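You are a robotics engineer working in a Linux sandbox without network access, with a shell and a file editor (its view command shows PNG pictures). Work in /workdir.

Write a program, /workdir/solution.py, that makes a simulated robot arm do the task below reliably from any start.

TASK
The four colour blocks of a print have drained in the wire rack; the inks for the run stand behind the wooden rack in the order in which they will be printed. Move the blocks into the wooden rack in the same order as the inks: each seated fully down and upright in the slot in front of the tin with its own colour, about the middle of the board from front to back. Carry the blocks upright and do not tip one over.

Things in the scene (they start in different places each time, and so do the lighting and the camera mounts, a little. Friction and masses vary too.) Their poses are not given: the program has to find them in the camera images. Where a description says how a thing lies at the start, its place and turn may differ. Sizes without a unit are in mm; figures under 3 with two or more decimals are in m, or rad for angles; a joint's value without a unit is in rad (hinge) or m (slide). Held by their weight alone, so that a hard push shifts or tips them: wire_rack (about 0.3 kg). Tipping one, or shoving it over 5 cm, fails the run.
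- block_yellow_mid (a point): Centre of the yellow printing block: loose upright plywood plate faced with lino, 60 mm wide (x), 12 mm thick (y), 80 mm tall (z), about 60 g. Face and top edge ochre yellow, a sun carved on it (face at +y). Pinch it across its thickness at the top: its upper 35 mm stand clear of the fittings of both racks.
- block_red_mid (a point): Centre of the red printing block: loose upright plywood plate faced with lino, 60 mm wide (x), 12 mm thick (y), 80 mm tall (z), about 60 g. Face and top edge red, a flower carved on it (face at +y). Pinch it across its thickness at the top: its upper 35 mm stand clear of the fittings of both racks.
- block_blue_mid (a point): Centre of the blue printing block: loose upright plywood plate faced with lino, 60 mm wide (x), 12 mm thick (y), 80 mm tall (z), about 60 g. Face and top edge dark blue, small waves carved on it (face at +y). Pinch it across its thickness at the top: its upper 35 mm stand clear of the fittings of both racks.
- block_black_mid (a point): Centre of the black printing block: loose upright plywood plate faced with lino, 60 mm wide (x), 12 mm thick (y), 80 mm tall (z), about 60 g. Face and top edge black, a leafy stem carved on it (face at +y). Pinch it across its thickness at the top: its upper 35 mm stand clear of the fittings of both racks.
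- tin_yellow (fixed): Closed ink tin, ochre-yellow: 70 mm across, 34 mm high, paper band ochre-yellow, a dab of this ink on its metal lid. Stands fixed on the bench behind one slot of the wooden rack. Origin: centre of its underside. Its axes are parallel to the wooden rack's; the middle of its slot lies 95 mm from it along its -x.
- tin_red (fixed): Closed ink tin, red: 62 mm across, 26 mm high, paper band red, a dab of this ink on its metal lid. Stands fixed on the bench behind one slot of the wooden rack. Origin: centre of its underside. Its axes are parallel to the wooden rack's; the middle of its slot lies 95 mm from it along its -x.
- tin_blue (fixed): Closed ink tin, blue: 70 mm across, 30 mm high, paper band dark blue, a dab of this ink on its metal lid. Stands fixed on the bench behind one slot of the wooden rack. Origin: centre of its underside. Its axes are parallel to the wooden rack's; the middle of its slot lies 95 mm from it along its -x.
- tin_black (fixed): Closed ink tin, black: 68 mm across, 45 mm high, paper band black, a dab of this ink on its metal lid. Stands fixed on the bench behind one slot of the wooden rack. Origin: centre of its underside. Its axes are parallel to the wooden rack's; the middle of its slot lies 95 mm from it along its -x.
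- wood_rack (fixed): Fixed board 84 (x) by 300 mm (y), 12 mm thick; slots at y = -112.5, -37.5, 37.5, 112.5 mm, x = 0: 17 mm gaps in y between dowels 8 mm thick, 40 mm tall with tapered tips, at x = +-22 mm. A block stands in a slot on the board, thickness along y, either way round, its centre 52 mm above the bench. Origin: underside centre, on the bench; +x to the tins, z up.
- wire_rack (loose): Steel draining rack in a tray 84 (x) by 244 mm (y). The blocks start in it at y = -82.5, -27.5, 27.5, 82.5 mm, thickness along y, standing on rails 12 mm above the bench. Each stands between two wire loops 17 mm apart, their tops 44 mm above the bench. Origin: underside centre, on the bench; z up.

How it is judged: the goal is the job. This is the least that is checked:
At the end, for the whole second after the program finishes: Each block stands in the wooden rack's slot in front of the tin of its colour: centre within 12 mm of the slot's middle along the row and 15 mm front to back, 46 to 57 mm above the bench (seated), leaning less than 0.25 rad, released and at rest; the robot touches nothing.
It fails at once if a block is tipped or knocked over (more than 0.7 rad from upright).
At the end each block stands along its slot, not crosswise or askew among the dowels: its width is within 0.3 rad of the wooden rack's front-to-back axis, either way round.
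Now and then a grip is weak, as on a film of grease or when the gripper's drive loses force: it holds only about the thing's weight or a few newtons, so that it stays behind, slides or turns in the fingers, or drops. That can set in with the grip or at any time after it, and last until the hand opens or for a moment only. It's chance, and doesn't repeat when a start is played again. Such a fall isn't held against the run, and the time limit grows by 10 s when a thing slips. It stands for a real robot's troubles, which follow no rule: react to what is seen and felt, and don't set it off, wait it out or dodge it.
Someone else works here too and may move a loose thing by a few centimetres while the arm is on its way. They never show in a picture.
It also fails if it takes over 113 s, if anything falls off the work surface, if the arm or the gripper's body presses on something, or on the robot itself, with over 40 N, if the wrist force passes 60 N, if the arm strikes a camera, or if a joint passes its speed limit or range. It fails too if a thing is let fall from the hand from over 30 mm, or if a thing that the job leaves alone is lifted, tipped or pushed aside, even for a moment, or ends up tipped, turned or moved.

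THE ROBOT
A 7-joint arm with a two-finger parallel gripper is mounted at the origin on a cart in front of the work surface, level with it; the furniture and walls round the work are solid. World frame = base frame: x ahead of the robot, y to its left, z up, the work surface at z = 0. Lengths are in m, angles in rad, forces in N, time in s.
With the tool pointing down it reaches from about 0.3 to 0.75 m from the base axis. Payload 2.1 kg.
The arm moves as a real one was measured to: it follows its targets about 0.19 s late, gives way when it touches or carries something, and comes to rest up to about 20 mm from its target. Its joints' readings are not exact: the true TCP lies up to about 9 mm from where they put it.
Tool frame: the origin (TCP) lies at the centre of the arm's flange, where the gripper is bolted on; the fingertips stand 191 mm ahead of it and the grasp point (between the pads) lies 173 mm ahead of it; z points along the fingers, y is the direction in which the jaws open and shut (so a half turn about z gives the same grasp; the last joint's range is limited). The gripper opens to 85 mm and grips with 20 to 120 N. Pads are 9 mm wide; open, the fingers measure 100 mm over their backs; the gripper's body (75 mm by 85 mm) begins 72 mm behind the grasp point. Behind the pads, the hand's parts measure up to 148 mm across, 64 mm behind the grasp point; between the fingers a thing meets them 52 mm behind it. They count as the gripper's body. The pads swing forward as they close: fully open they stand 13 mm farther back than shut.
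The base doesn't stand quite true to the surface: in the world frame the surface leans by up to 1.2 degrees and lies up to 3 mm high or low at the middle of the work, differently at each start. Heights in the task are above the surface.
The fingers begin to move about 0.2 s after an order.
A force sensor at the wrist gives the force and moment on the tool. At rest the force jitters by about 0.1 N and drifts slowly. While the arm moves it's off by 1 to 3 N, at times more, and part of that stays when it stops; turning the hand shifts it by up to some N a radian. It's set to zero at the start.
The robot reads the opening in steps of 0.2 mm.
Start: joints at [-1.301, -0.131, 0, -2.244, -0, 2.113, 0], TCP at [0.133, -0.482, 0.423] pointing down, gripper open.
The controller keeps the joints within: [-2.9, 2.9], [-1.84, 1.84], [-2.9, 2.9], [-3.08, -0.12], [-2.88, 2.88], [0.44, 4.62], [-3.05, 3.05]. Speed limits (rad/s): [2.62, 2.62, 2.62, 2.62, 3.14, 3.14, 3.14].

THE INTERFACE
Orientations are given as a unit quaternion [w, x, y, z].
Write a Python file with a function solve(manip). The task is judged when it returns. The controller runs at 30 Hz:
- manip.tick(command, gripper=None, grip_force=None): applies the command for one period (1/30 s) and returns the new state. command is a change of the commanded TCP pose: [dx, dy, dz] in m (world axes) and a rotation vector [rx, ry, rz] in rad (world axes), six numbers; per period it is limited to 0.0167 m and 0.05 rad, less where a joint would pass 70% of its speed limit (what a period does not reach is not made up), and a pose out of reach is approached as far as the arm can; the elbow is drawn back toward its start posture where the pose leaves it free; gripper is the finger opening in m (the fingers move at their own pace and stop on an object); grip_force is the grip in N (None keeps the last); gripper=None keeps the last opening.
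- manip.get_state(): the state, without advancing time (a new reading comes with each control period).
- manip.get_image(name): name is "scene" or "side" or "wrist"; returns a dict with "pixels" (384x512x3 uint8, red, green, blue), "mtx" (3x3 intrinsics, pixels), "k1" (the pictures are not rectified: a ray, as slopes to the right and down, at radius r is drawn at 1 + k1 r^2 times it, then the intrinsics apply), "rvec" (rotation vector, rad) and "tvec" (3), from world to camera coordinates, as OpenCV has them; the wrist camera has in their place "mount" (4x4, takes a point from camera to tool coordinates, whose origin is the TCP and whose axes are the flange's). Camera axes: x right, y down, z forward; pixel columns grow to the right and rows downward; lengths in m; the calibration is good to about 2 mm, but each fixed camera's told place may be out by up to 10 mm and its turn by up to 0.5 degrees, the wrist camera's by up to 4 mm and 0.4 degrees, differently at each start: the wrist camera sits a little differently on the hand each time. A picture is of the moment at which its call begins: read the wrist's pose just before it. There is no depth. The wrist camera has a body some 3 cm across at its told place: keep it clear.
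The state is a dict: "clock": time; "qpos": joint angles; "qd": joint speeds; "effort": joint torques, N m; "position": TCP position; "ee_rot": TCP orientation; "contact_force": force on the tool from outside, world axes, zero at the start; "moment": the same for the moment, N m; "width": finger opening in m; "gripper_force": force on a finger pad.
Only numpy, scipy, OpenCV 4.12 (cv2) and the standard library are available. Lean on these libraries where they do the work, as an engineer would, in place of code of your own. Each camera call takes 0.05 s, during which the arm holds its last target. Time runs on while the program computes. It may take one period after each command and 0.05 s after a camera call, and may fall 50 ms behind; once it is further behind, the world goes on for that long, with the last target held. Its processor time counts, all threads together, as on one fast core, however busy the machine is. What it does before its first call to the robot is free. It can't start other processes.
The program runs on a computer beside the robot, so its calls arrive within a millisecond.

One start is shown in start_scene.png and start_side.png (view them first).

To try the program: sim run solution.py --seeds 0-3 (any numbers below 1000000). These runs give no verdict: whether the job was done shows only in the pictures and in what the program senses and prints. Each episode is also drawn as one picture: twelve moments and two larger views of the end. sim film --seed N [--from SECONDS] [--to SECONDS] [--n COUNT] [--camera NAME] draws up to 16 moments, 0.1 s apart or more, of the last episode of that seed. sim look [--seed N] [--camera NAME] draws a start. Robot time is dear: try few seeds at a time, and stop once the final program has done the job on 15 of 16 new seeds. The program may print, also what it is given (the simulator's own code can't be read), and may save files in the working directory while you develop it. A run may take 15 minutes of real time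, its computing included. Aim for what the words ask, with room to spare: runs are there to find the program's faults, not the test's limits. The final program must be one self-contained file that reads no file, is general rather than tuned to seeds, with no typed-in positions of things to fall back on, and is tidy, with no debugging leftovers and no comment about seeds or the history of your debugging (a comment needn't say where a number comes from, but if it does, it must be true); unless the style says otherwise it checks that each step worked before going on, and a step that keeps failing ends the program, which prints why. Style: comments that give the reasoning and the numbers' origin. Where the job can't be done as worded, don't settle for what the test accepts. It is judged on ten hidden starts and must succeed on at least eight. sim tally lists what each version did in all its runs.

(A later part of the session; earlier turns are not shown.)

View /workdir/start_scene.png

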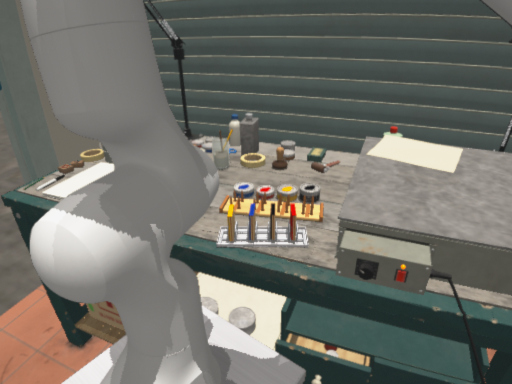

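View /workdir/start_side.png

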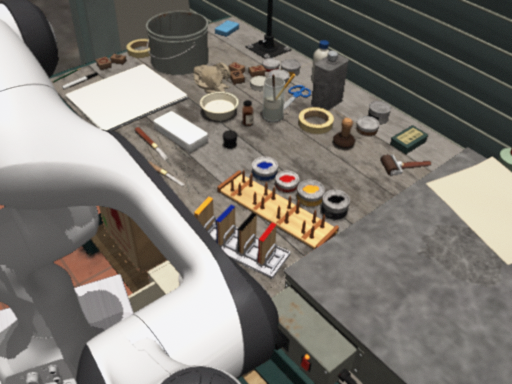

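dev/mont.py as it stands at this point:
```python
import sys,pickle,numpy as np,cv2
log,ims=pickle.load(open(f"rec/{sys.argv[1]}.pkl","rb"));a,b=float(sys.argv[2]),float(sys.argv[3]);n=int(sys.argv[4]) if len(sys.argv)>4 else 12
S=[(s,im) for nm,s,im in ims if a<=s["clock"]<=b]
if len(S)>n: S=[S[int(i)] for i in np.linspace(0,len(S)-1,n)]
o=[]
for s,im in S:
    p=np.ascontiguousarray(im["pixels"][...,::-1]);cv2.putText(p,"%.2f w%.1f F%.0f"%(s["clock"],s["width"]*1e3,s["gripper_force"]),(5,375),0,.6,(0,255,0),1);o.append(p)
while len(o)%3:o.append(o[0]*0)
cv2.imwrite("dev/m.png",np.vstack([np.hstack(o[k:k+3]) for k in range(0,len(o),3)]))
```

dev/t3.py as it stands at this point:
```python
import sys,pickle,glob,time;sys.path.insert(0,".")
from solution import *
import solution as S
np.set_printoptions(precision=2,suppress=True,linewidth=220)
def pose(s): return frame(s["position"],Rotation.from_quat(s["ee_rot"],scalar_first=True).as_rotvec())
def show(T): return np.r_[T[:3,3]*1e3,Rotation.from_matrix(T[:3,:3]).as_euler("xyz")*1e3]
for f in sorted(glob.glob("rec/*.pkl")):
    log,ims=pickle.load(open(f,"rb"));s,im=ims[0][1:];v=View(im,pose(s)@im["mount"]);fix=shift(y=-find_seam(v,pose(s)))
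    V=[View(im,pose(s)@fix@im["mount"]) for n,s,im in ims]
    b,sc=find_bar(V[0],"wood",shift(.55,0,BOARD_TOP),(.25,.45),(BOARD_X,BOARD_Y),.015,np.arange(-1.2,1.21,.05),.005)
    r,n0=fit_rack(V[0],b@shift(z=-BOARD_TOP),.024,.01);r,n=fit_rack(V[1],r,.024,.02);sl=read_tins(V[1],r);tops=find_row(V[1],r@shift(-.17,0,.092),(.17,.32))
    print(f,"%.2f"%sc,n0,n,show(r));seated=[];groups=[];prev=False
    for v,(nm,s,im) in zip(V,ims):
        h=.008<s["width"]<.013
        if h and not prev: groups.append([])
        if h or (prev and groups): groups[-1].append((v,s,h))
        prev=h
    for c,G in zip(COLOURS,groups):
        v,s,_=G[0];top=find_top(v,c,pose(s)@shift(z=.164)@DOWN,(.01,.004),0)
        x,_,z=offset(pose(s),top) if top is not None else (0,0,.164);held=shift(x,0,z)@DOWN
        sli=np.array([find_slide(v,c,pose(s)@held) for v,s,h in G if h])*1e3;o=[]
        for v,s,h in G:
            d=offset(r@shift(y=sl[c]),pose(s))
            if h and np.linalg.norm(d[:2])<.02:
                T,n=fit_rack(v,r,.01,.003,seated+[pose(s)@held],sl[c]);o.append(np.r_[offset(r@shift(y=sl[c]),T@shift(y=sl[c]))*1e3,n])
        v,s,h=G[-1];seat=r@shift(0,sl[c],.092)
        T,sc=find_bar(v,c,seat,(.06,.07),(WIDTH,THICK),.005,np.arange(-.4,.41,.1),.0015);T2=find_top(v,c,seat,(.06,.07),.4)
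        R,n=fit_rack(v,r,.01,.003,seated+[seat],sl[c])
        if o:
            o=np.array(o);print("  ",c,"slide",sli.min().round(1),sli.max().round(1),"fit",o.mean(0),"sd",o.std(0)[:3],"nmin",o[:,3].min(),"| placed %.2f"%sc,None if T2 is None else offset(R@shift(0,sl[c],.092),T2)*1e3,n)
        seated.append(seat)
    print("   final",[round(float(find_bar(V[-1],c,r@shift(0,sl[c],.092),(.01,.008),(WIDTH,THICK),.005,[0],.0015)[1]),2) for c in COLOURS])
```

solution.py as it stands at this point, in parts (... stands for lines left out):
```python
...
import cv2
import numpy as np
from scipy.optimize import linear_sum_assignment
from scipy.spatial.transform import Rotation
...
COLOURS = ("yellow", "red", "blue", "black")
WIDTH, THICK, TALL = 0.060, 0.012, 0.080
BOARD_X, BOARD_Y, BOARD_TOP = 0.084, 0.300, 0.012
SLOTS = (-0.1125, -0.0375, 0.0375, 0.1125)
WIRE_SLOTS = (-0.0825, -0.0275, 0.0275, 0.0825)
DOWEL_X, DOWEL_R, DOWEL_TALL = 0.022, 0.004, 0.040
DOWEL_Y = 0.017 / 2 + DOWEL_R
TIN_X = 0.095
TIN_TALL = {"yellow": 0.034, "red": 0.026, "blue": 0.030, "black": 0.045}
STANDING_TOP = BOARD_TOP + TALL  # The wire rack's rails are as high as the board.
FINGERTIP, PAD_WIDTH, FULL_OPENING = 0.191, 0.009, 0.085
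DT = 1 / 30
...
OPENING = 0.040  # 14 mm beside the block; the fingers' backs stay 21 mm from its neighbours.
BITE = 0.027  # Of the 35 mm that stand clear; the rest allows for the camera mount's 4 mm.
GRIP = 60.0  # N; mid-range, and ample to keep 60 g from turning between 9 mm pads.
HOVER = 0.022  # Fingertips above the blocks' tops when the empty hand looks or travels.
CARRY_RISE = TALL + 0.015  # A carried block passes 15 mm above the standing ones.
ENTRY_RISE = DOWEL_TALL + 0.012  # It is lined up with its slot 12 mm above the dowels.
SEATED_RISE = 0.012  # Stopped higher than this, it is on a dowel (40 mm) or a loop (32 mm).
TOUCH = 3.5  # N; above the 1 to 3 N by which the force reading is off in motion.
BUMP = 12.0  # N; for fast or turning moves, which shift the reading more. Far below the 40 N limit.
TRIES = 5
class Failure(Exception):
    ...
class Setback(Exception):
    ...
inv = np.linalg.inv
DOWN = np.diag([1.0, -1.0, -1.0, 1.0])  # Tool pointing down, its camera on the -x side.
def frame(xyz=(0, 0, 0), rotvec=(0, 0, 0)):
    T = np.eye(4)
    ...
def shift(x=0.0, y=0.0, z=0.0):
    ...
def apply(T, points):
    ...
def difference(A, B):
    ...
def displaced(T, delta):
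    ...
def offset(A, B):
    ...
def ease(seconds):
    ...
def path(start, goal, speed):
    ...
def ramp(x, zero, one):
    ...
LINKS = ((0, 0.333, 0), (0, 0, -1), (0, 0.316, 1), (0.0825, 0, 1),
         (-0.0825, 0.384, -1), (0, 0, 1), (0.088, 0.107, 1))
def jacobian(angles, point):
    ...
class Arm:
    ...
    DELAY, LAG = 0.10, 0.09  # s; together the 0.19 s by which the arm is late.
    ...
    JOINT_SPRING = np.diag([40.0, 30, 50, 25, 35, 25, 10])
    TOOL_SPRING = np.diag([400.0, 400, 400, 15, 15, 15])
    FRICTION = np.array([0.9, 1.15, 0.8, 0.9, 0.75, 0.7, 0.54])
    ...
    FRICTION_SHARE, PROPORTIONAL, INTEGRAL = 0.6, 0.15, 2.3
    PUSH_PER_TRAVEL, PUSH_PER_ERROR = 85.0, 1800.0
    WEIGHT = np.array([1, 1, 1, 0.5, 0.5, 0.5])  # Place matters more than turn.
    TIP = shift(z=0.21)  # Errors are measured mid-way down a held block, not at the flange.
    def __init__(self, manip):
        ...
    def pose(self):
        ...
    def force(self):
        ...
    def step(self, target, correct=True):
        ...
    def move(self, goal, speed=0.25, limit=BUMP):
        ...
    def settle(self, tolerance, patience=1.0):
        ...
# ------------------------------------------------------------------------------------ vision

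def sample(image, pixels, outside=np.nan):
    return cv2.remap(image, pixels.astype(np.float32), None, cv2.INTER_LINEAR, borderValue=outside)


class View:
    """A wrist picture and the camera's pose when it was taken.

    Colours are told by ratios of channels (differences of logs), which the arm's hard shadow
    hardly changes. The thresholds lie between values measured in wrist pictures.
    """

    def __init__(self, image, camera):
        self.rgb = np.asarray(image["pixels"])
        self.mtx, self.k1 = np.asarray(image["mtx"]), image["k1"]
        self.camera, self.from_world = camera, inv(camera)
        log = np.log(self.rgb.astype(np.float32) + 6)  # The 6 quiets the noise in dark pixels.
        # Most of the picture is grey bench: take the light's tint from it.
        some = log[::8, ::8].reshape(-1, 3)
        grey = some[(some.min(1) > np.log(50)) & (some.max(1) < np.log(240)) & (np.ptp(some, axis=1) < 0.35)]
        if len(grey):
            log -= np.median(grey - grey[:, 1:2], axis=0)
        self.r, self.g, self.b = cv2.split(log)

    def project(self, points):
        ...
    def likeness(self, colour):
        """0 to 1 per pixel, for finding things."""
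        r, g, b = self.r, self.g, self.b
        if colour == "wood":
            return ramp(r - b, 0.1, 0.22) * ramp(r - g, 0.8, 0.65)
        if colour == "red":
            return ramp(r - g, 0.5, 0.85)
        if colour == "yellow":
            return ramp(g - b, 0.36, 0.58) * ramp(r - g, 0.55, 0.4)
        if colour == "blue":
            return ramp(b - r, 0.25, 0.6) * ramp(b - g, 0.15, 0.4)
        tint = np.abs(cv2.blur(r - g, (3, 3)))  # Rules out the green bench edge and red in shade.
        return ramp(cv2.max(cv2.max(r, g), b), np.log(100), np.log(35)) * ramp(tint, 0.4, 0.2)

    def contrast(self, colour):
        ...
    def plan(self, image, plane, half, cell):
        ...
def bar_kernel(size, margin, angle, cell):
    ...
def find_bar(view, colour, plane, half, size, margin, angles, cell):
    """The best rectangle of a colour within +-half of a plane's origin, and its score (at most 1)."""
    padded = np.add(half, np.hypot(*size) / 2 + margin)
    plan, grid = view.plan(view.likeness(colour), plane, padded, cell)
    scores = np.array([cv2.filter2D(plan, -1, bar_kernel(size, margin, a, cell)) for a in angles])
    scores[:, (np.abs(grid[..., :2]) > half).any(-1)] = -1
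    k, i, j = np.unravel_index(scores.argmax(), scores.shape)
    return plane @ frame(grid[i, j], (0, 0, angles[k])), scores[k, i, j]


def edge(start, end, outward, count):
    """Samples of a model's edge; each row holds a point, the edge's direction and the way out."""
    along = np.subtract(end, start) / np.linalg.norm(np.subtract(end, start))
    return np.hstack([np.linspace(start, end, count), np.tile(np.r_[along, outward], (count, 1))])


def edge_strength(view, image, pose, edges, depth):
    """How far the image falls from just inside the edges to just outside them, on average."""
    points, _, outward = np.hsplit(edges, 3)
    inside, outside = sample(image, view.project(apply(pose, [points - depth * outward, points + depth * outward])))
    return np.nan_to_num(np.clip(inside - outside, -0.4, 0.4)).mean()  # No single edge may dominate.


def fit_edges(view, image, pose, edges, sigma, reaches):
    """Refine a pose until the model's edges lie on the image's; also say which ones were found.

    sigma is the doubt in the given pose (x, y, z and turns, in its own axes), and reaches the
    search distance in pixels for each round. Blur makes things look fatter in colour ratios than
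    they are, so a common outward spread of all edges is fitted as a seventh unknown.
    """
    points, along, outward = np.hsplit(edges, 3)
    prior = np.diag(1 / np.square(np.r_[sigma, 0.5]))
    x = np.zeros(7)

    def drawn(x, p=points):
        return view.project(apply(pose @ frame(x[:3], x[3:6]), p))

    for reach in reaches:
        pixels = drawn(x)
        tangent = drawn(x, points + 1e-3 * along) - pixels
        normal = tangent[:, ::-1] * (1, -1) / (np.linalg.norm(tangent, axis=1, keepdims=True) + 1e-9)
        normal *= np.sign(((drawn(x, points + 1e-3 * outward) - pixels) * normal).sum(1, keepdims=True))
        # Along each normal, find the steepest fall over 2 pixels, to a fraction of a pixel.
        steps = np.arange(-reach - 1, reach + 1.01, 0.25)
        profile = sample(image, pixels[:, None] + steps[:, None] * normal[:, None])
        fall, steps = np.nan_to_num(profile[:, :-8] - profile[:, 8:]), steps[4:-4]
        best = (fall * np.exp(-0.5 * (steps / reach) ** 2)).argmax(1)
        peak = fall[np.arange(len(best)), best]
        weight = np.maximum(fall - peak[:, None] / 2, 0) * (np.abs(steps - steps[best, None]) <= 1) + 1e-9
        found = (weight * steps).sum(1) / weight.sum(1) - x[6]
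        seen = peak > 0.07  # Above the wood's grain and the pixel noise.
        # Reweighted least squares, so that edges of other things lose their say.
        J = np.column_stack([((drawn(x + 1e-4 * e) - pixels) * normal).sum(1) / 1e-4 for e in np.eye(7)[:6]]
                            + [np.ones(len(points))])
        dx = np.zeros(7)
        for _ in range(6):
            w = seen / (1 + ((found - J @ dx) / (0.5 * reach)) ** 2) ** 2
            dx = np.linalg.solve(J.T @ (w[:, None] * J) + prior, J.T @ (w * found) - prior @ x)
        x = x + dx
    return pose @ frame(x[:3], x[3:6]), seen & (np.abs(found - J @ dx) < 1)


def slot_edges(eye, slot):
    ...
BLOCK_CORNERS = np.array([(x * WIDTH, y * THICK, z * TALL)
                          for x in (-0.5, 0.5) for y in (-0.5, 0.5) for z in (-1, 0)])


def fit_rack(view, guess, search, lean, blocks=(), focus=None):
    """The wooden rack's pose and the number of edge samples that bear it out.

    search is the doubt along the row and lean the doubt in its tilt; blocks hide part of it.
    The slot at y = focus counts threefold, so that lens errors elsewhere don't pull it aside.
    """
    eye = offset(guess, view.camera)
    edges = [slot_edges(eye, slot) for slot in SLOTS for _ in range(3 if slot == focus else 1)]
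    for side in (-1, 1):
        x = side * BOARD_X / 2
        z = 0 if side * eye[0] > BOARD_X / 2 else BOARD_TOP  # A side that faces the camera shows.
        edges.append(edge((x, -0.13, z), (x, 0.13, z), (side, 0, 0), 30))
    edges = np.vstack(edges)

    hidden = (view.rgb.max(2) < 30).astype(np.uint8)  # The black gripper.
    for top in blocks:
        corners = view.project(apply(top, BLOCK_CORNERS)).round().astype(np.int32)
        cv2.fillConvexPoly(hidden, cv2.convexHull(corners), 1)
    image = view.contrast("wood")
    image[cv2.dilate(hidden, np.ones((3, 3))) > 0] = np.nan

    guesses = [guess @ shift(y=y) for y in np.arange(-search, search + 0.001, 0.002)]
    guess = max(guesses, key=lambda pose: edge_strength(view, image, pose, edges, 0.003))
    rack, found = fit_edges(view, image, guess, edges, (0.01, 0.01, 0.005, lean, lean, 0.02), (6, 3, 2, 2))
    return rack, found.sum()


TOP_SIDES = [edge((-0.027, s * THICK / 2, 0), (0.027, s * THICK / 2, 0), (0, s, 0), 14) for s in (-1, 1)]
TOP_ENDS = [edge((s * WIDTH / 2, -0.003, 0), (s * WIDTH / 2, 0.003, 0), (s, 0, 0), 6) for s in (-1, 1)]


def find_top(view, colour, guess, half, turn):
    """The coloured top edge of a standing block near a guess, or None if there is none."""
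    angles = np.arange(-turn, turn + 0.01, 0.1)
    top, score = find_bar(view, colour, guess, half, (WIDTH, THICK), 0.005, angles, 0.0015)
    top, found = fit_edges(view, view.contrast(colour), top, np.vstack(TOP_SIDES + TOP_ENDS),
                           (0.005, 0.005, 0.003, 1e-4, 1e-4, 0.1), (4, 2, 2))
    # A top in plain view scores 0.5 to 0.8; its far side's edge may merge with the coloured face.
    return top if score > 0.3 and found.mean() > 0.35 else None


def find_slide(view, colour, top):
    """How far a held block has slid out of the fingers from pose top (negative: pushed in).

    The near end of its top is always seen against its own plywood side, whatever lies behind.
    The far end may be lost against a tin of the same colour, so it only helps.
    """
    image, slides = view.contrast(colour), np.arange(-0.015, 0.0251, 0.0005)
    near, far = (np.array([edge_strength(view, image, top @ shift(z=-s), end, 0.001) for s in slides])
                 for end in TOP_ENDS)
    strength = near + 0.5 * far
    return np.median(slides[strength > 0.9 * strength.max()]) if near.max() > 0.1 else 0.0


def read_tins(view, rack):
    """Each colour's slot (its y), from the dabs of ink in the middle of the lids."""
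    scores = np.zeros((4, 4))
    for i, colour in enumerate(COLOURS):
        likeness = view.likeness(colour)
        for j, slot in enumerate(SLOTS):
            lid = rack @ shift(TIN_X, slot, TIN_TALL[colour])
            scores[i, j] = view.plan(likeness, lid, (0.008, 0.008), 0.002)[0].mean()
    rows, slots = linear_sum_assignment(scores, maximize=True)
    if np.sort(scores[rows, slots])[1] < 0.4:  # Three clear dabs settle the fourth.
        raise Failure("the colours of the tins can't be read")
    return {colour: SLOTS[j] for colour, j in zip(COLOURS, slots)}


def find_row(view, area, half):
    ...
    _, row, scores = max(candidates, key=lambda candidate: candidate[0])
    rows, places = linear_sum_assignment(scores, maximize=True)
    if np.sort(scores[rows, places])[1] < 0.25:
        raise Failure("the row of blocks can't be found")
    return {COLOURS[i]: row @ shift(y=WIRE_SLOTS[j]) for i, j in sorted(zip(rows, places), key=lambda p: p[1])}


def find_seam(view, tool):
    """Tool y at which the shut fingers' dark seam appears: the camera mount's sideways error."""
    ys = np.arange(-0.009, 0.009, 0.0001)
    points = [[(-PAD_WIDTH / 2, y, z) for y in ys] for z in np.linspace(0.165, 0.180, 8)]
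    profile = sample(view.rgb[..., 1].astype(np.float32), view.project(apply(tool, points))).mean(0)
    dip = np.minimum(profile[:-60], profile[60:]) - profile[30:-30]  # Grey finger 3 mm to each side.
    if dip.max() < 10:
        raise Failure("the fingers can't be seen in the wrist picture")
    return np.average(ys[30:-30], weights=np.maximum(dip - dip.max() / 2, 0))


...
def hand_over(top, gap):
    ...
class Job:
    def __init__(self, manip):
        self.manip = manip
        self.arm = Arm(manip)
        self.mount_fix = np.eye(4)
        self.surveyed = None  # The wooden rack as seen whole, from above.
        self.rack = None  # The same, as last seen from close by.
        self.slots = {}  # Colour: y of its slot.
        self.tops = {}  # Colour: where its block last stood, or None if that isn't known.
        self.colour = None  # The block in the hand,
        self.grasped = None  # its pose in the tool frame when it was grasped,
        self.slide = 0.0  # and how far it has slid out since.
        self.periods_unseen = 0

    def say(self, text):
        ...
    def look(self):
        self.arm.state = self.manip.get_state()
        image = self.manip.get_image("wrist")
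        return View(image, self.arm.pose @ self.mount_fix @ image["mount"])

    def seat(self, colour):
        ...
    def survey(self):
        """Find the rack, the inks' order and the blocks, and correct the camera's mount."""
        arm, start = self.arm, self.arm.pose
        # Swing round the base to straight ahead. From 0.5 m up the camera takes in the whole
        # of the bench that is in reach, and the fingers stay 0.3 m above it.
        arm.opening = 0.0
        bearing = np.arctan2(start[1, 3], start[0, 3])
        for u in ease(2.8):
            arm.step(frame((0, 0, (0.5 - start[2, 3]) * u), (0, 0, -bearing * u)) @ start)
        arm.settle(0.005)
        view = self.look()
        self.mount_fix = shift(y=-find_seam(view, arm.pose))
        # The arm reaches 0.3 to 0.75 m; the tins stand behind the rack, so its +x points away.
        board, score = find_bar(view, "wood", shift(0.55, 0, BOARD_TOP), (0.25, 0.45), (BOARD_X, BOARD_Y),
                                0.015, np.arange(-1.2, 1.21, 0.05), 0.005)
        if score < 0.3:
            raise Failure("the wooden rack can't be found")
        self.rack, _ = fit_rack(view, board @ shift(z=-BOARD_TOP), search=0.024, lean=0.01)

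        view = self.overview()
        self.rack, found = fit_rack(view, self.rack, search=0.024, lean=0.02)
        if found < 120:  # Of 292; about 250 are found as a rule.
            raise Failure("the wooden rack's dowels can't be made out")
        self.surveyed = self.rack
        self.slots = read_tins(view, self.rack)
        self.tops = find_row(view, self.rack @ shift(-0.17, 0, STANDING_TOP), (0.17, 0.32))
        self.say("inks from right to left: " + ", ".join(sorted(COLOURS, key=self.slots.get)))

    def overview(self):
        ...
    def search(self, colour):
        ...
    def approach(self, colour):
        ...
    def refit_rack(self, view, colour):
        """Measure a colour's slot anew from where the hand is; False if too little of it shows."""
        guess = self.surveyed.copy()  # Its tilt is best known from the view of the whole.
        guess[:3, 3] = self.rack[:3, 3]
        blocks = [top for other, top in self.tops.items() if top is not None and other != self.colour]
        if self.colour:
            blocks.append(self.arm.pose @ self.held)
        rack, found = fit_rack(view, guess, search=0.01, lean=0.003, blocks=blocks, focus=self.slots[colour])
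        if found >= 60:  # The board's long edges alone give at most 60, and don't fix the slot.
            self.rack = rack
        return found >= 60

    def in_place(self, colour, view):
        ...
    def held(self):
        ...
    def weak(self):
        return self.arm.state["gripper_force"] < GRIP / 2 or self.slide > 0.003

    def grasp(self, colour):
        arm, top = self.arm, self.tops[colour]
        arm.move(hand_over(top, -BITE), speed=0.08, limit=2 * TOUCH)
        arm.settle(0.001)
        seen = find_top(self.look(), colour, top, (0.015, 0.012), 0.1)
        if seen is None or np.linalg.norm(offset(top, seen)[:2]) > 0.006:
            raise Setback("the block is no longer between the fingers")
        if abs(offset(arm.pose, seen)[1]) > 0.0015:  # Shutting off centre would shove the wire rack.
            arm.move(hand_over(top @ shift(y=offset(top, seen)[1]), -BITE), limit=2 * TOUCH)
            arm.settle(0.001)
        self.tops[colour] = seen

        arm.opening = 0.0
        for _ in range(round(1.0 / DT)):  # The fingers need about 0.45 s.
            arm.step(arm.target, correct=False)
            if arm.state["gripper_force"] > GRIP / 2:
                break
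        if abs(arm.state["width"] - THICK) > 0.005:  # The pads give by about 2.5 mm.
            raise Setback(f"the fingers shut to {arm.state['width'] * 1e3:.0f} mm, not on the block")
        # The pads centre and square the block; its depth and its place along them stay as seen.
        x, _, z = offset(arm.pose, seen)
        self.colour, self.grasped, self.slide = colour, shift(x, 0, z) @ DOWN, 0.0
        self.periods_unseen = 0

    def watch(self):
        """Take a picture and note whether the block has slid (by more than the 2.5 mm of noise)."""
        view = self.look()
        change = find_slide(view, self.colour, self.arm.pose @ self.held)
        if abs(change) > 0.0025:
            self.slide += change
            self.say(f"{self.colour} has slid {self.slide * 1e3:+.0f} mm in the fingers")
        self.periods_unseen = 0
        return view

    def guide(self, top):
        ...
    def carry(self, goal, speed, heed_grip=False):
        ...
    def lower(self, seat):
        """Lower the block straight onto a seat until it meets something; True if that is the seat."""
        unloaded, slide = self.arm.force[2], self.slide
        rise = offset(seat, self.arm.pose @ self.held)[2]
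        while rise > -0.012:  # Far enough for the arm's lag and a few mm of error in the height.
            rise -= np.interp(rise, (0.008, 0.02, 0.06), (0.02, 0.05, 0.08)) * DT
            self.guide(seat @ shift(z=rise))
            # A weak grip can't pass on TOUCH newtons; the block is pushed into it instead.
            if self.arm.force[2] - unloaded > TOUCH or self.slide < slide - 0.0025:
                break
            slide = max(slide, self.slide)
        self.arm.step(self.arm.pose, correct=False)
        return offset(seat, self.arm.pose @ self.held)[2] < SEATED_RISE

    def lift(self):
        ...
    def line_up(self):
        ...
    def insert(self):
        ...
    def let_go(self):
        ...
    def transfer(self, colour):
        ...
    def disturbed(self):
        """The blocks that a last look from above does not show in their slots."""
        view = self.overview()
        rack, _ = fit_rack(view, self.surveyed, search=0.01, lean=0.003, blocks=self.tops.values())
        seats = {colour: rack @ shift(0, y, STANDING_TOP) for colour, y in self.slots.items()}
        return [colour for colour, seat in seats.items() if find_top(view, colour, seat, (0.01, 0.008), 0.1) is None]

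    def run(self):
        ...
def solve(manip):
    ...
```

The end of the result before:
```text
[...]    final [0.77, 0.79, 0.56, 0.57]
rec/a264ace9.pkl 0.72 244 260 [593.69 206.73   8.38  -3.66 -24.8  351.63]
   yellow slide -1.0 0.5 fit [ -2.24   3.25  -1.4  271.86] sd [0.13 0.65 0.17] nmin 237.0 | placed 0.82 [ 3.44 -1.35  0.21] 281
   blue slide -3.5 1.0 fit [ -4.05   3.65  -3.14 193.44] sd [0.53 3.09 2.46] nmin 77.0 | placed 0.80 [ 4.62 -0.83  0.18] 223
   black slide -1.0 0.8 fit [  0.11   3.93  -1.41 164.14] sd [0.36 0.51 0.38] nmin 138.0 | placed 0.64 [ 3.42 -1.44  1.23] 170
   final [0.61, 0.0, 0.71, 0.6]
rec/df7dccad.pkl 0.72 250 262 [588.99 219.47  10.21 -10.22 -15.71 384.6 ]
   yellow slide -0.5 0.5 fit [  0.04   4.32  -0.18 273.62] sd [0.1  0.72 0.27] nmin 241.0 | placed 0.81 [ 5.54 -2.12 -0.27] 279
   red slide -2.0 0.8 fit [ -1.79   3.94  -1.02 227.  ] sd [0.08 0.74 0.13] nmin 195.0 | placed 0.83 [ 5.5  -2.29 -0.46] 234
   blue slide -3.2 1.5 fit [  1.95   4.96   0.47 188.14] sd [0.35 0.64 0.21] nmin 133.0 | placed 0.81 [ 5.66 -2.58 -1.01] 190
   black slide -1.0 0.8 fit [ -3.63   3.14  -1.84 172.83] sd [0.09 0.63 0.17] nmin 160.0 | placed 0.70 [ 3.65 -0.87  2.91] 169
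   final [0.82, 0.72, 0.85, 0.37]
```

```bash
cd /workdir; python3 - <<'E'
s=open("solution.py").read()
def rep(a,b):
    global s
    assert s.count(a)==1,a
    s=s.replace(a,b)
rep('''    """A wrist picture and the camera's pose when it was taken.
''','''    """A wrist picture, with the hand's pose and opening when it was taken.
''')
rep('''    def __init__(self, image, camera):
''','''    def __init__(self, image, tool, mount, opening):
''')
rep('''        self.camera, self.from_world = camera, inv(camera)
''','''        self.tool, self.opening = tool, opening
        self.camera = tool @ mount
        self.from_world = inv(self.camera)
''')
rep('''        tint = np.abs(cv2.blur(r - g, (3, 3)))  # Rules out the green bench edge and red in shade.
        return ramp(cv2.max(cv2.max(r, g), b), np.log(100), np.log(35)) * ramp(tint, 0.4, 0.2)
''','''        # Black: dark, and without the tint of the green bench edge or of red or blue in shade.
        tint = np.maximum(np.abs(cv2.blur(r - g, (3, 3))), cv2.blur(b - g, (3, 3)))
        return ramp(g, np.log(100), np.log(30)) * ramp(tint, 0.45, 0.25)

    def clear_of_hand(self):
        """1 above the fingertips and between the jaws, else 0: the hand is as black as a block."""
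        y = self.opening / 2 - 0.002
        jaws = [(-PAD_WIDTH / 2, side * y, z) for side, z in ((-1, FINGERTIP), (1, FINGERTIP), (1, 0.12), (-1, 0.12))]
        jaws = self.project(apply(self.tool, jaws)).round().astype(np.int32)
        clear = np.zeros(self.g.shape, np.float32)
        clear[:jaws[0, 1]] = 1
        return cv2.fillConvexPoly(clear, jaws, 1)
''')
rep("view.plan(view.likeness(colour), plane, padded, cell)","view.plan(view.likeness(colour) * view.clear_of_hand(), plane, padded, cell)")
rep('''    search is the doubt along the row and lean the doubt in its tilt; blocks hide part of it.
    The slot at y = focus counts threefold, so that lens errors elsewhere don't pull it aside.
''','''    search is the doubt along the row and lean the doubt in the row's slope; blocks hide part of
    it. The slot at y = focus counts threefold, so that lens errors elsewhere don't pull it aside.
    The board is too narrow to show its slope from front to back, which is left as guessed.
''')
rep("(0.01, 0.01, 0.005, lean, lean, 0.02)","(0.01, 0.01, 0.005, lean, 1e-4, 0.02)")
rep("(0.005, 0.005, 0.003, 1e-4, 1e-4, 0.1)","(0.005, 0.005, 0.004, 1e-4, 1e-4, 0.1)")
a=s.index("def find_slide");b=s.index("def read_tins")
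s=s[:a]+'''def find_slide(view, colour, top):
    """How far a held block has slid out of the fingers from pose top (negative: pushed in).

    It is read from the near end of the top, which is seen against the block's own plywood side
    whatever lies behind, and moves about 0.6 pixels per mm. If that end can't be seen: 0.
    """
    slides = np.arange(-0.015, 0.0251, 0.00025)
    # The lino's coloured edge runs down one side of the plywood, so keep to the middle.
    points = np.array([[[(-WIDTH / 2 + inward, y, -slide) for y in (-0.001, 0, 0.001)] for slide in slides]
                       for inward in (0.0008, -0.0008)])
    inside, outside = (sample(view.contrast(colour), view.project(apply(top, p))).mean(1) for p in points)
    fall = np.nan_to_num(inside - outside) * np.exp(-0.5 * (slides / 0.015) ** 2)
    near_peak = np.abs(slides - slides[fall.argmax()]) < 0.003
    if fall.max() < 0.1:
        return 0.0
    return np.average(slides, weights=np.maximum(fall - fall.max() / 2, 0) * near_peak)


'''+s[b:]
rep("def find_seam(view, tool):","def find_seam(view):");rep("view.project(apply(tool, points))","view.project(apply(view.tool, points))");rep("find_seam(view, arm.pose)","find_seam(view)")
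rep('''View(image, self.arm.pose @ self.mount_fix @ image["mount"])''','''View(image, self.arm.pose, self.mount_fix @ image["mount"], self.arm.state["width"])''')
rep('''TOP_SIDES = [edge((-0.027, s * THICK / 2, 0), (0.027, s * THICK / 2, 0), (0, s, 0), 14) for s in (-1, 1)]
TOP_ENDS = [edge((s * WIDTH / 2, -0.003, 0), (s * WIDTH / 2, 0.003, 0), (s, 0, 0), 6) for s in (-1, 1)]
''','''TOP_EDGES = np.vstack(
    [edge((-0.027, s * THICK / 2, 0), (0.027, s * THICK / 2, 0), (0, s, 0), 14) for s in (-1, 1)]
    + [edge((s * WIDTH / 2, -0.003, 0), (s * WIDTH / 2, 0.003, 0), (s, 0, 0), 6) for s in (-1, 1)])
''')
rep("np.vstack(TOP_SIDES + TOP_ENDS)","TOP_EDGES")
open("solution.py","w").write(s)
s=open("dev/t3.py").read()
s=s.replace('View(im,pose(s)@im["mount"])','View(im,pose(s),im["mount"],s["width"])').replace("find_seam(v,pose(s))","find_seam(v)").replace('View(im,pose(s)@fix@im["mount"])','View(im,pose(s),fix@im["mount"],s["width"])')
s=s.replace("        v,s,h=G[-1]","        if o and np.std(o,0)[1]>1.5: print(np.array(o),[round(s['clock'],1) for v,s,h in G][-len(o)-1:])\n        v,s,h=G[-1]")
s=s.replace('"slide",sli.min()','"z0 %.1f"%(z*1e3),"slide",sli[0].round(1),sli.min()')
open("dev/t3.py","w").write(s)
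E
python3 dev/t3.py
```

```text
rec/321585c3.pkl 0.69 240 236 [594.72 190.89   4.05  -4.6    0.06 319.42]
   yellow z0 162.7 slide -0.9 -1.0 -0.8 fit [ -2.3    3.89  -0.89 255.14] sd [0.1  0.65 0.16] nmin 220.0 | placed 0.82 [ 1.21 -0.02  0.85] 266
   red z0 161.3 slide -0.9 -1.0 -0.9 fit [ -4.07   3.62  -2.46 211.17] sd [0.05 0.73 0.1 ] nmin 161.0 | placed 0.84 [ 1.36 -0.8   2.72] 232
   blue z0 162.3 slide -1.2 -1.4 -0.9 fit [  1.71   5.26   0.8  181.  ] sd [0.28 0.46 0.22] nmin 163.0 | placed 0.81 [ 3.02 -1.12 -1.55] 168
   black z0 164.2 slide -0.4 -0.6 -0.1 fit [ -0.28   4.66   0.18 170.67] sd [0.41 0.7  0.49] nmin 148.0 | placed 0.53 [ 1.33 -0.41  3.91] 176
   final [0.66, 0.73, 0.85, 0.34]
rec/53560522.pkl 0.44 253 273 [595.58 179.26   2.23  -0.31   0.15 358.3 ]
   yellow z0 163.6 slide -0.8 -0.8 -0.4 fit [  2.12   4.81  -0.03 264.  ] sd [0.08 0.52 0.22] nmin 232.0 | placed 0.83 [ 0.08 -1.74  2.01] 268
   red z0 163.2 slide -0.8 -1.2 -0.8 fit [ -2.37   2.89  -2.35 238.8 ] sd [0.17 0.59 0.11] nmin 209.0 | placed 0.84 [ 0.49 -1.14  1.63] 230
   blue z0 162.4 slide -1.1 -1.2 -1.1 fit [ -0.88   3.52  -1.35 206.6 ] sd [0.12 0.51 0.29] nmin 187.0 | placed 0.82 [-0.22 -0.39  1.9 ] 219
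   black z0 162.7 slide -0.7 -0.7 0.1 fit [  0.85   4.07  -1.15 177.86] sd [0.16 0.46 0.31] nmin 151.0 | placed 0.58 [-0.21 -0.5   3.47] 172
   final [0.81, 0.71, 0.71, 0.53]
rec/555d2091.pkl 0.73 241 262 [599.03 160.09   3.2   -6.56   0.09 311.83]
   yellow z0 163.2 slide -0.9 -0.9 -0.4 fit [  0.28   4.11  -0.18 265.71] sd [0.1  0.53 0.16] nmin 235.0 | placed 0.83 [ 0.77 -1.27  1.48] 273
   red z0 162.8 slide -1.0 -1.0 -0.3 fit [ -2.84   2.64  -1.43 215.14] sd [0.18 0.56 0.28] nmin 154.0 | placed 0.83 [-0.18 -1.13  1.04] 214
   blue z0 162.2 slide -1.1 -1.1 -0.5 fit [ -1.35   3.52  -0.47 195.33] sd [0.05 0.48 0.09] nmin 157.0 | placed 0.79 [-1.01 -0.79 -0.02] 212
   black z0 162.3 slide -0.7 -1.2 0.3 fit [  1.82   4.75  -0.07 152.17] sd [0.37 0.57 0.45] nmin 120.0 | placed 0.65 [ 0.73 -1.81  3.23] 172
   final [0.82, 0.72, 0.65, 0.09]
rec/8c3d0670.pkl 0.73 243 258 [566.88 240.87   5.2  -15.12  -0.16 435.54]
   yellow z0 162.2 slide -1.1 -1.2 -0.9 fit [ -3.51   3.71  -2.66 254.71] sd [0.15 0.76 0.1 ] nmin 202.0 | placed 0.82 [-0.96 -1.16  1.68] 270
   red z0 162.7 slide -1.3 -1.4 -1.2 fit [ -0.07   4.95   0.09 233.43] sd [0.19 0.63 0.11] nmin 205.0 | placed 0.83 [-1.29 -1.09  0.72] 243
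   blue z0 160.7 slide -1.3 -1.4 -1.0 fit [  1.43   5.71   1.1  198.67] sd [0.27 0.69 0.19] nmin 159.0 | placed 0.81 [-0.95 -1.28  1.04] 184
   black z0 164.8 slide -1.2 -1.3 -1.0 fit [ -1.71   4.21  -1.21 164.5 ] sd [0.14 0.69 0.33] nmin 134.0 | placed 0.67 [-2.91 -1.55  2.72] 179
   final [0.69, 0.81, 0.82, 0.45]
rec/93838152.pkl 0.57 103 155 [576.99 246.15   2.72  -9.57   0.19 520.42]
   yellow z0 162.5 slide -0.5 -0.5 0.4 fit [  2.82   4.91   1.59 200.25] sd [0.16 0.53 0.23] nmin 165.0 | placed 0.83 [8.81 3.34 0.26] 197
   red z0 164.0 slide -1.0 -1.3 -0.6 fit [ -1.2    3.86   0.44 167.83] sd [0.19 0.64 0.29] nmin 145.0 | placed 0.78 [ 8.67 -2.14 -1.55] 176
   blue z0 162.6 slide -1.2 -1.2 -1.0 fit [  1.01   4.41   0.9  130.57] sd [0.24 0.67 0.54] nmin 96.0 | placed 0.75 [ 7.67 -2.52 -2.12] 134
   final [0.75, 0.78, 0.56, 0.0]
rec/a264ace9.pkl 0.73 242 254 [593.45 206.63   8.65  -4.04   0.04 351.9 ]
   yellow z0 162.8 slide -1.1 -1.3 -1.0 fit [ -2.01   3.27  -1.82 261.71] sd [0.15 0.65 0.17] nmin 217.0 | placed 0.83 [ 0.83 -1.53  1.45] 267
[[ -4.33   1.36  -2.49 244.  ]
 [ -4.02   2.18  -2.91 219.  ]
 [ -3.96   2.31  -2.87 222.  ]
 [ -3.93   2.61  -2.92 202.  ]
 [ -4.07   2.96  -2.75 202.  ]
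 [ -4.17   3.12  -2.7  175.  ]
 [ -1.37  14.28 -11.96  81.  ]
 [ -2.17  12.31 -10.64  86.  ]] [40.2, 41.7, 42.5, 42.9, 43.4, 43.8, 44.3, 44.7, 46.2]
   blue z0 163.5 slide -0.7 -2.3 -0.7 fit [ -3.5    5.14  -4.91 178.88] sd [1.03 4.76 3.71] nmin 81.0 | placed 0.80 [ 2.1  -0.86  1.55] 214
   black z0 165.4 slide -1.1 -1.4 -0.4 fit [  0.35   3.94  -1.75 163.86] sd [0.36 0.5  0.28] nmin 136.0 | placed 0.58 [ 0.72 -1.52  2.6 ] 176
   final [0.61, 0.0, 0.71, 0.57]
rec/df7dccad.pkl 0.75 250 268 [588.85 219.42  10.38 -11.64   0.11 384.32]
   yellow z0 162.5 slide -1.3 -1.3 -0.7 fit [  0.09   4.41  -0.32 278.86] sd [0.11 0.69 0.2 ] nmin 242.0 | placed 0.82 [ 4.07 -2.26  0.53] 283
   red z0 162.1 slide -1.2 -1.6 -1.0 fit [ -1.74   3.9   -1.13 233.33] sd [0.09 0.73 0.17] nmin 196.0 | placed 0.83 [ 4.09 -2.45  0.02] 246
   blue z0 162.5 slide -1.5 -1.8 -1.2 fit [  2.07   4.95   0.27 188.86] sd [0.38 0.66 0.24] nmin 136.0 | placed 0.81 [ 4.03 -2.67 -0.08] 199
   black z0 162.2 slide -1.0 -1.0 -0.8 fit [ -3.43   3.11  -2.36 173.5 ] sd [0.08 0.62 0.18] nmin 163.0 | placed 0.68 [ 1.81 -1.08  4.29] 168
   final [0.81, 0.72, 0.85, 0.32]
```

```bash
cd /workdir; python3 dev/mont.py a264ace9 41.5 46.5 9
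```

View /workdir/dev/m.png

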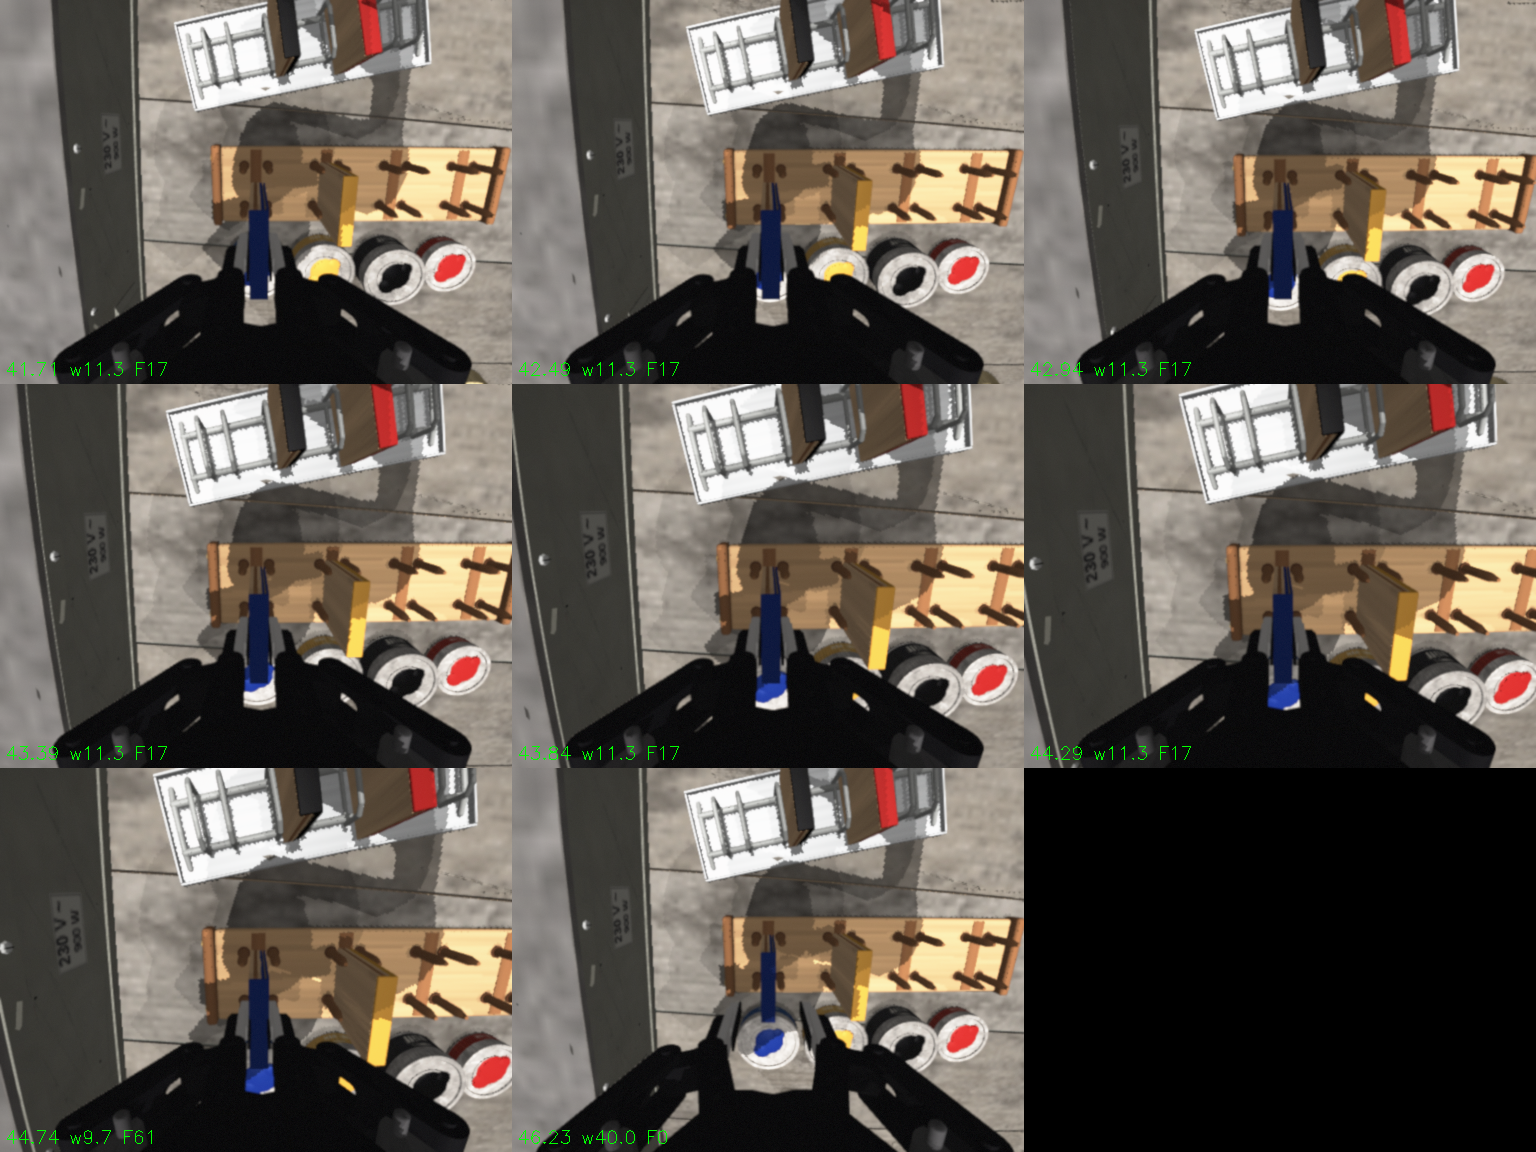

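```bash
cd /workdir; python3 - <<'E'
s=open("solution.py").read()
def rep(a,b):
    global s
    assert s.count(a)==1,a
    s=s.replace(a,b)
a=s.index("def edge_strength");b=s.index("def fit_edges");s=s[:a]+s[b:]
rep('''    hidden = (view.rgb.max(2) < 30).astype(np.uint8)  # The black gripper.
''','''    hidden = 1 - view.clear_of_hand()
''')
a=s.index("    guesses = [guess @ shift(y=y)");b=s.index("TOP_EDGES = ")
s=s[:a]+'''    # A dowel lies 12.5 mm from a strip and can pass for it, so start every 6 mm and keep the best.
    sigma = (0.01, 0.01, 0.005, lean, 1e-4, 0.02)
    fits = [fit_edges(view, image, guess @ shift(y=y), edges, sigma, (6, 3, 2))
            for y in np.arange(-search, search + 0.001, 0.006)]
    rack, found = max(fits, key=lambda fit: fit[1].sum())
    return rack, found.sum()


def find_board(view, area, half, turn):
    """The wooden rack's rough pose, from the outline of its board."""
    board, score = find_bar(view, "wood", area @ shift(z=BOARD_TOP), half, (BOARD_X, BOARD_Y), 0.015,
                            np.arange(-turn, turn + 0.01, 0.05), 0.005)
    if score < 0.25:  # In full view it scores about 0.8, and less where the hand hides it.
        raise Failure("the wooden rack can't be found")
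    return board @ shift(z=-BOARD_TOP)


'''+s[b:]
a=s.index('        board, score = find_bar(view, "wood", shift(0.55');b=s.index("        if found < 120")
s=s[:a]+'''        self.rack = find_board(view, shift(x=0.55), (0.25, 0.45), turn=1.2)

        # The hand may have hidden an end of the board, so find it afresh from right above.
        view = self.overview()
        rough = find_board(view, self.rack, (0.05, 0.15), turn=0.3)
        self.rack, found = fit_rack(view, rough, search=0.024, lean=0.02)
'''+s[b:]
rep("if found < 120:","if found < 160:")
rep('''    if np.sort(scores[rows, slots])[1] < 0.4:  # Three clear dabs settle the fourth.''','''    if scores[rows, slots].min() < 0.35:  # Four dabs also show that the rack isn't taken a slot off.''')
s=s.replace("search=0.01,","search=0.006,")
rep('''        if found >= 60:  # The board's long edges alone give at most 60, and don't fix the slot.
            self.rack = rack
        return found >= 60''','''        seen = found >= 95  # The board's long edges give up to 60, and say nothing about the slot.
        if seen:
            self.rack = rack
        return seen''')
rep("if self.arm.force[2] - unloaded > TOUCH or self.slide < slide - 0.0025:","if self.arm.force[2] - unloaded > TOUCH or self.slide < slide - NOTICED_SLIDE:")
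rep('''(by more than the 2.5 mm of noise)."""''','''in the fingers."""''');rep("has slid in the","has slid in the")
rep("if abs(change) > 0.0025:","if abs(change) > NOTICED_SLIDE:")
rep("or self.slide > 0.003","or self.slide > NOTICED_SLIDE")
rep("TRIES = 5\n","NOTICED_SLIDE = 0.002  # A block that hasn't slid in the fingers reads within 1 mm.\nTRIES = 5\n")
rep('''        self.periods_unseen = 0

    def watch''','''        self.grasped = self.grasped @ shift(z=-find_slide(self.look(), colour, arm.pose @ self.grasped))
        self.periods_unseen = 0

    def watch''')
open("solution.py","w").write(s)
s=open("dev/t3.py").read()
a=s.index("    b,sc=find_bar(V[0]");b=s.index("sl=read_tins")
s=s[:a]+'''    sc=find_bar(V[0],"wood",shift(.55,0,BOARD_TOP),(.25,.45),(BOARD_X,BOARD_Y),.015,np.arange(-1.2,1.21,.05),.005)[1];r=find_board(V[0],shift(.55),(.25,.45),1.2);n0=show(r)[[0,1,5]];r=find_board(V[1],r,(.05,.15),.3);n0=np.r_[n0,show(r)[[0,1,5]]];r,n=fit_rack(V[1],r,.024,.02);'''+s[b:]
s=s.replace(",.01,.003",",.006,.003")
open("dev/t3.py","w").write(s)
E
python3 dev/t3.py | cut -c1-190
```

```text
rec/321585c3.pkl 0.69 [580.   205.   300.   599.9  174.52 300.  ] 227 [594.97 190.75   3.3   -0.6    0.01 318.95]
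   yellow z0 162.7 slide -0.9 -1.0 -0.8 fit [ -2.33   4.11  -0.11 230.86] sd [0.12 0.63 0.34] nmin 163.0 | placed 0.84 [1.32 0.28 0.74] 262
   red z0 161.3 slide -0.9 -1.0 -0.9 fit [ -4.05   3.87  -1.8  193.  ] sd [0.06 0.72 0.23] nmin 129.0 | placed 0.83 [ 1.4  -0.52  3.07] 233
   blue z0 162.3 slide -1.2 -1.4 -0.9 fit [  1.5    5.57   1.86 164.86] sd [0.24 0.5  0.35] nmin 132.0 | placed 0.83 [ 2.89 -0.45 -1.31] 160
   black z0 164.2 slide -0.4 -0.6 -0.1 fit [ -0.43   4.92   1.07 157.83] sd [0.41 0.68 0.89] nmin 123.0 | placed 0.54 [ 1.41 -0.03  3.71] 172
   final [0.66, 0.73, 0.84, 0.35]
rec/53560522.pkl 0.44 [580.   190.   300.   589.55 192.96 350.  ] 273 [595.59 179.28   2.19   0.06  -0.   358.39]
   yellow z0 163.6 slide -0.8 -0.8 -0.4 fit [  1.99   4.81  -0.19 237.43] sd [0.22 0.55 0.29] nmin 165.0 | placed 0.83 [ 0.12 -1.73  1.92] 268
   red z0 163.2 slide -0.8 -1.2 -0.8 fit [ -2.33   2.86  -2.23 219.6 ] sd [0.22 0.56 0.1 ] nmin 163.0 | placed 0.84 [ 0.52 -1.11  1.64] 231
   blue z0 162.4 slide -1.1 -1.2 -1.1 fit [ -0.8    3.5   -1.44 186.6 ] sd [0.13 0.54 0.09] nmin 150.0 | placed 0.82 [-0.2  -0.38  2.  ] 219
   black z0 162.7 slide -0.7 -0.7 0.1 fit [  0.76   4.07  -1.57 169.43] sd [0.19 0.47 0.74] nmin 133.0 | placed 0.58 [-0.23 -0.38  3.52] 184
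   final [0.81, 0.71, 0.71, 0.53]
rec/555d2091.pkl 0.73 [585.   175.   250.   595.93 172.63 300.  ] 262 [599.02 160.14   3.17  -8.56   0.05 311.71]
   yellow z0 163.2 slide -0.9 -0.9 -0.4 fit [  0.2    4.06  -0.22 235.  ] sd [0.07 0.52 0.13] nmin 169.0 | placed 0.82 [ 0.79 -1.37  1.52] 273
   red z0 162.8 slide -1.0 -1.0 -0.3 fit [ -2.82   2.52  -1.1  197.86] sd [0.24 0.56 0.23] nmin 125.0 | placed 0.81 [-0.14 -1.23  0.81] 213
   blue z0 162.2 slide -1.1 -1.1 -0.5 fit [ -1.33   3.46  -0.21 176.17] sd [0.06 0.49 0.15] nmin 128.0 | placed 0.78 [-0.98 -1.02 -0.21] 206
   black z0 162.3 slide -0.7 -1.2 0.3 fit [  1.73   4.65  -0.42 139.33] sd [0.44 0.52 0.36] nmin 109.0 | placed 0.64 [ 0.48 -1.96  3.65] 172
   final [0.81, 0.71, 0.66, 0.09]
rec/8c3d0670.pkl 0.73 [550.   250.   450.   574.23 222.83 450.  ] 258 [566.87 240.87   5.26 -12.17  -0.09 435.93]
   yellow z0 162.2 slide -1.1 -1.2 -0.9 fit [ -3.59   3.79  -3.07 230.29] sd [0.13 0.74 0.16] nmin 147.0 | placed 0.82 [-1.13 -1.07  2.21] 272
   red z0 162.7 slide -1.3 -1.4 -1.2 fit [ -0.12   4.97  -0.17 207.14] sd [0.19 0.63 0.22] nmin 154.0 | placed 0.81 [-1.27 -0.91  0.71] 245
   blue z0 160.7 slide -1.3 -1.4 -1.0 fit [  1.23   5.77   0.75 181.83] sd [0.31 0.7  0.27] nmin 122.0 | placed 0.80 [-0.97 -1.    0.79] 189
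   black z0 164.8 slide -1.2 -1.3 -1.0 fit [ -1.71   4.29  -1.65 151.83] sd [0.12 0.72 0.36] nmin 118.0 | placed 0.68 [-2.97 -1.3   2.98] 182
   final [0.69, 0.79, 0.81, 0.45]
rec/93838152.pkl 0.57 [585.   210.   500.   605.76 192.85 500.  ] 211 [614.41 181.17   3.57  -8.63   0.1  522.37]
   yellow z0 162.5 slide -0.5 -0.5 0.4 fit [  2.89   4.96   1.74 214.  ] sd [0.24 0.58 0.3 ] nmin 144.0 | placed 0.83 [ 8.92  3.27 -0.08] 250
   red z0 164.0 slide -1.0 -1.3 -0.6 fit [ -0.97   3.94   0.14 197.17] sd [0.12 0.61 0.24] nmin 149.0 | placed 0.78 [ 8.35 -2.22 -1.39] 235
   blue z0 162.6 slide -1.2 -1.2 -1.0 fit [  1.16   4.43   1.09 158.14] sd [0.14 0.67 0.23] nmin 105.0 | placed 0.75 [ 7.55 -2.49 -1.95] 188
   black z0 164.6 slide -0.2 -0.7 0.1 fit [ -3.06   3.43  -0.5  140.25] sd [0.32 0.59 0.29] nmin 104.0 | placed 0.41 [ 0.72 -1.78  0.45] 171
   final [0.75, 0.78, 0.56, 0.52]
rec/a264ace9.pkl 0.73 [580.   220.   300.   589.55 222.96 350.  ] 260 [593.55 206.71   8.26  -5.9    0.   351.32]
   yellow z0 162.8 slide -1.1 -1.3 -1.0 fit [ -2.16   3.23  -1.42 236.71] sd [0.15 0.66 0.18] nmin 163.0 | placed 0.83 [ 0.91 -1.64  1.26] 266
   blue z0 163.5 slide -0.7 -2.3 -0.7 fit [ -4.28   2.64  -2.42 181.25] sd [0.21 0.69 0.19] nmin 128.0 | placed 0.81 [ 2.11 -0.99  1.33] 211
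   black z0 165.4 slide -1.1 -1.4 -0.4 fit [  0.18   3.87  -1.95 149.  ] sd [0.35 0.51 0.47] nmin 114.0 | placed 0.59 [ 0.77 -1.59  2.75] 177
   final [0.6, 0.0, 0.7, 0.56]
rec/df7dccad.pkl 0.75 [575.   235.   350.   596.4  205.55 400.  ] 267 [588.96 219.4   10.04  -7.27  -0.06 384.59]
   yellow z0 162.5 slide -1.3 -1.3 -0.7 fit [  0.04   4.51   0.07 248.71] sd [0.06 0.72 0.18] nmin 179.0 | placed 0.81 [ 4.15 -1.97  0.21] 286
   red z0 162.1 slide -1.2 -1.6 -1.0 fit [ -1.72   3.98  -1.   210.  ] sd [0.1  0.78 0.12] nmin 157.0 | placed 0.84 [ 4.11 -2.14  0.1 ] 247
   blue z0 162.5 slide -1.5 -1.8 -1.2 fit [  1.88   5.08   0.72 176.  ] sd [0.37 0.67 0.15] nmin 122.0 | placed 0.80 [ 4.1  -2.39 -0.65] 198
   black z0 162.2 slide -1.0 -1.0 -0.8 fit [ -3.42   3.24  -2.22 165.33] sd [0.09 0.62 0.2 ] nmin 141.0 | placed 0.69 [ 1.72 -0.78  4.96] 183
   final [0.83, 0.71, 0.85, 0.32]
```

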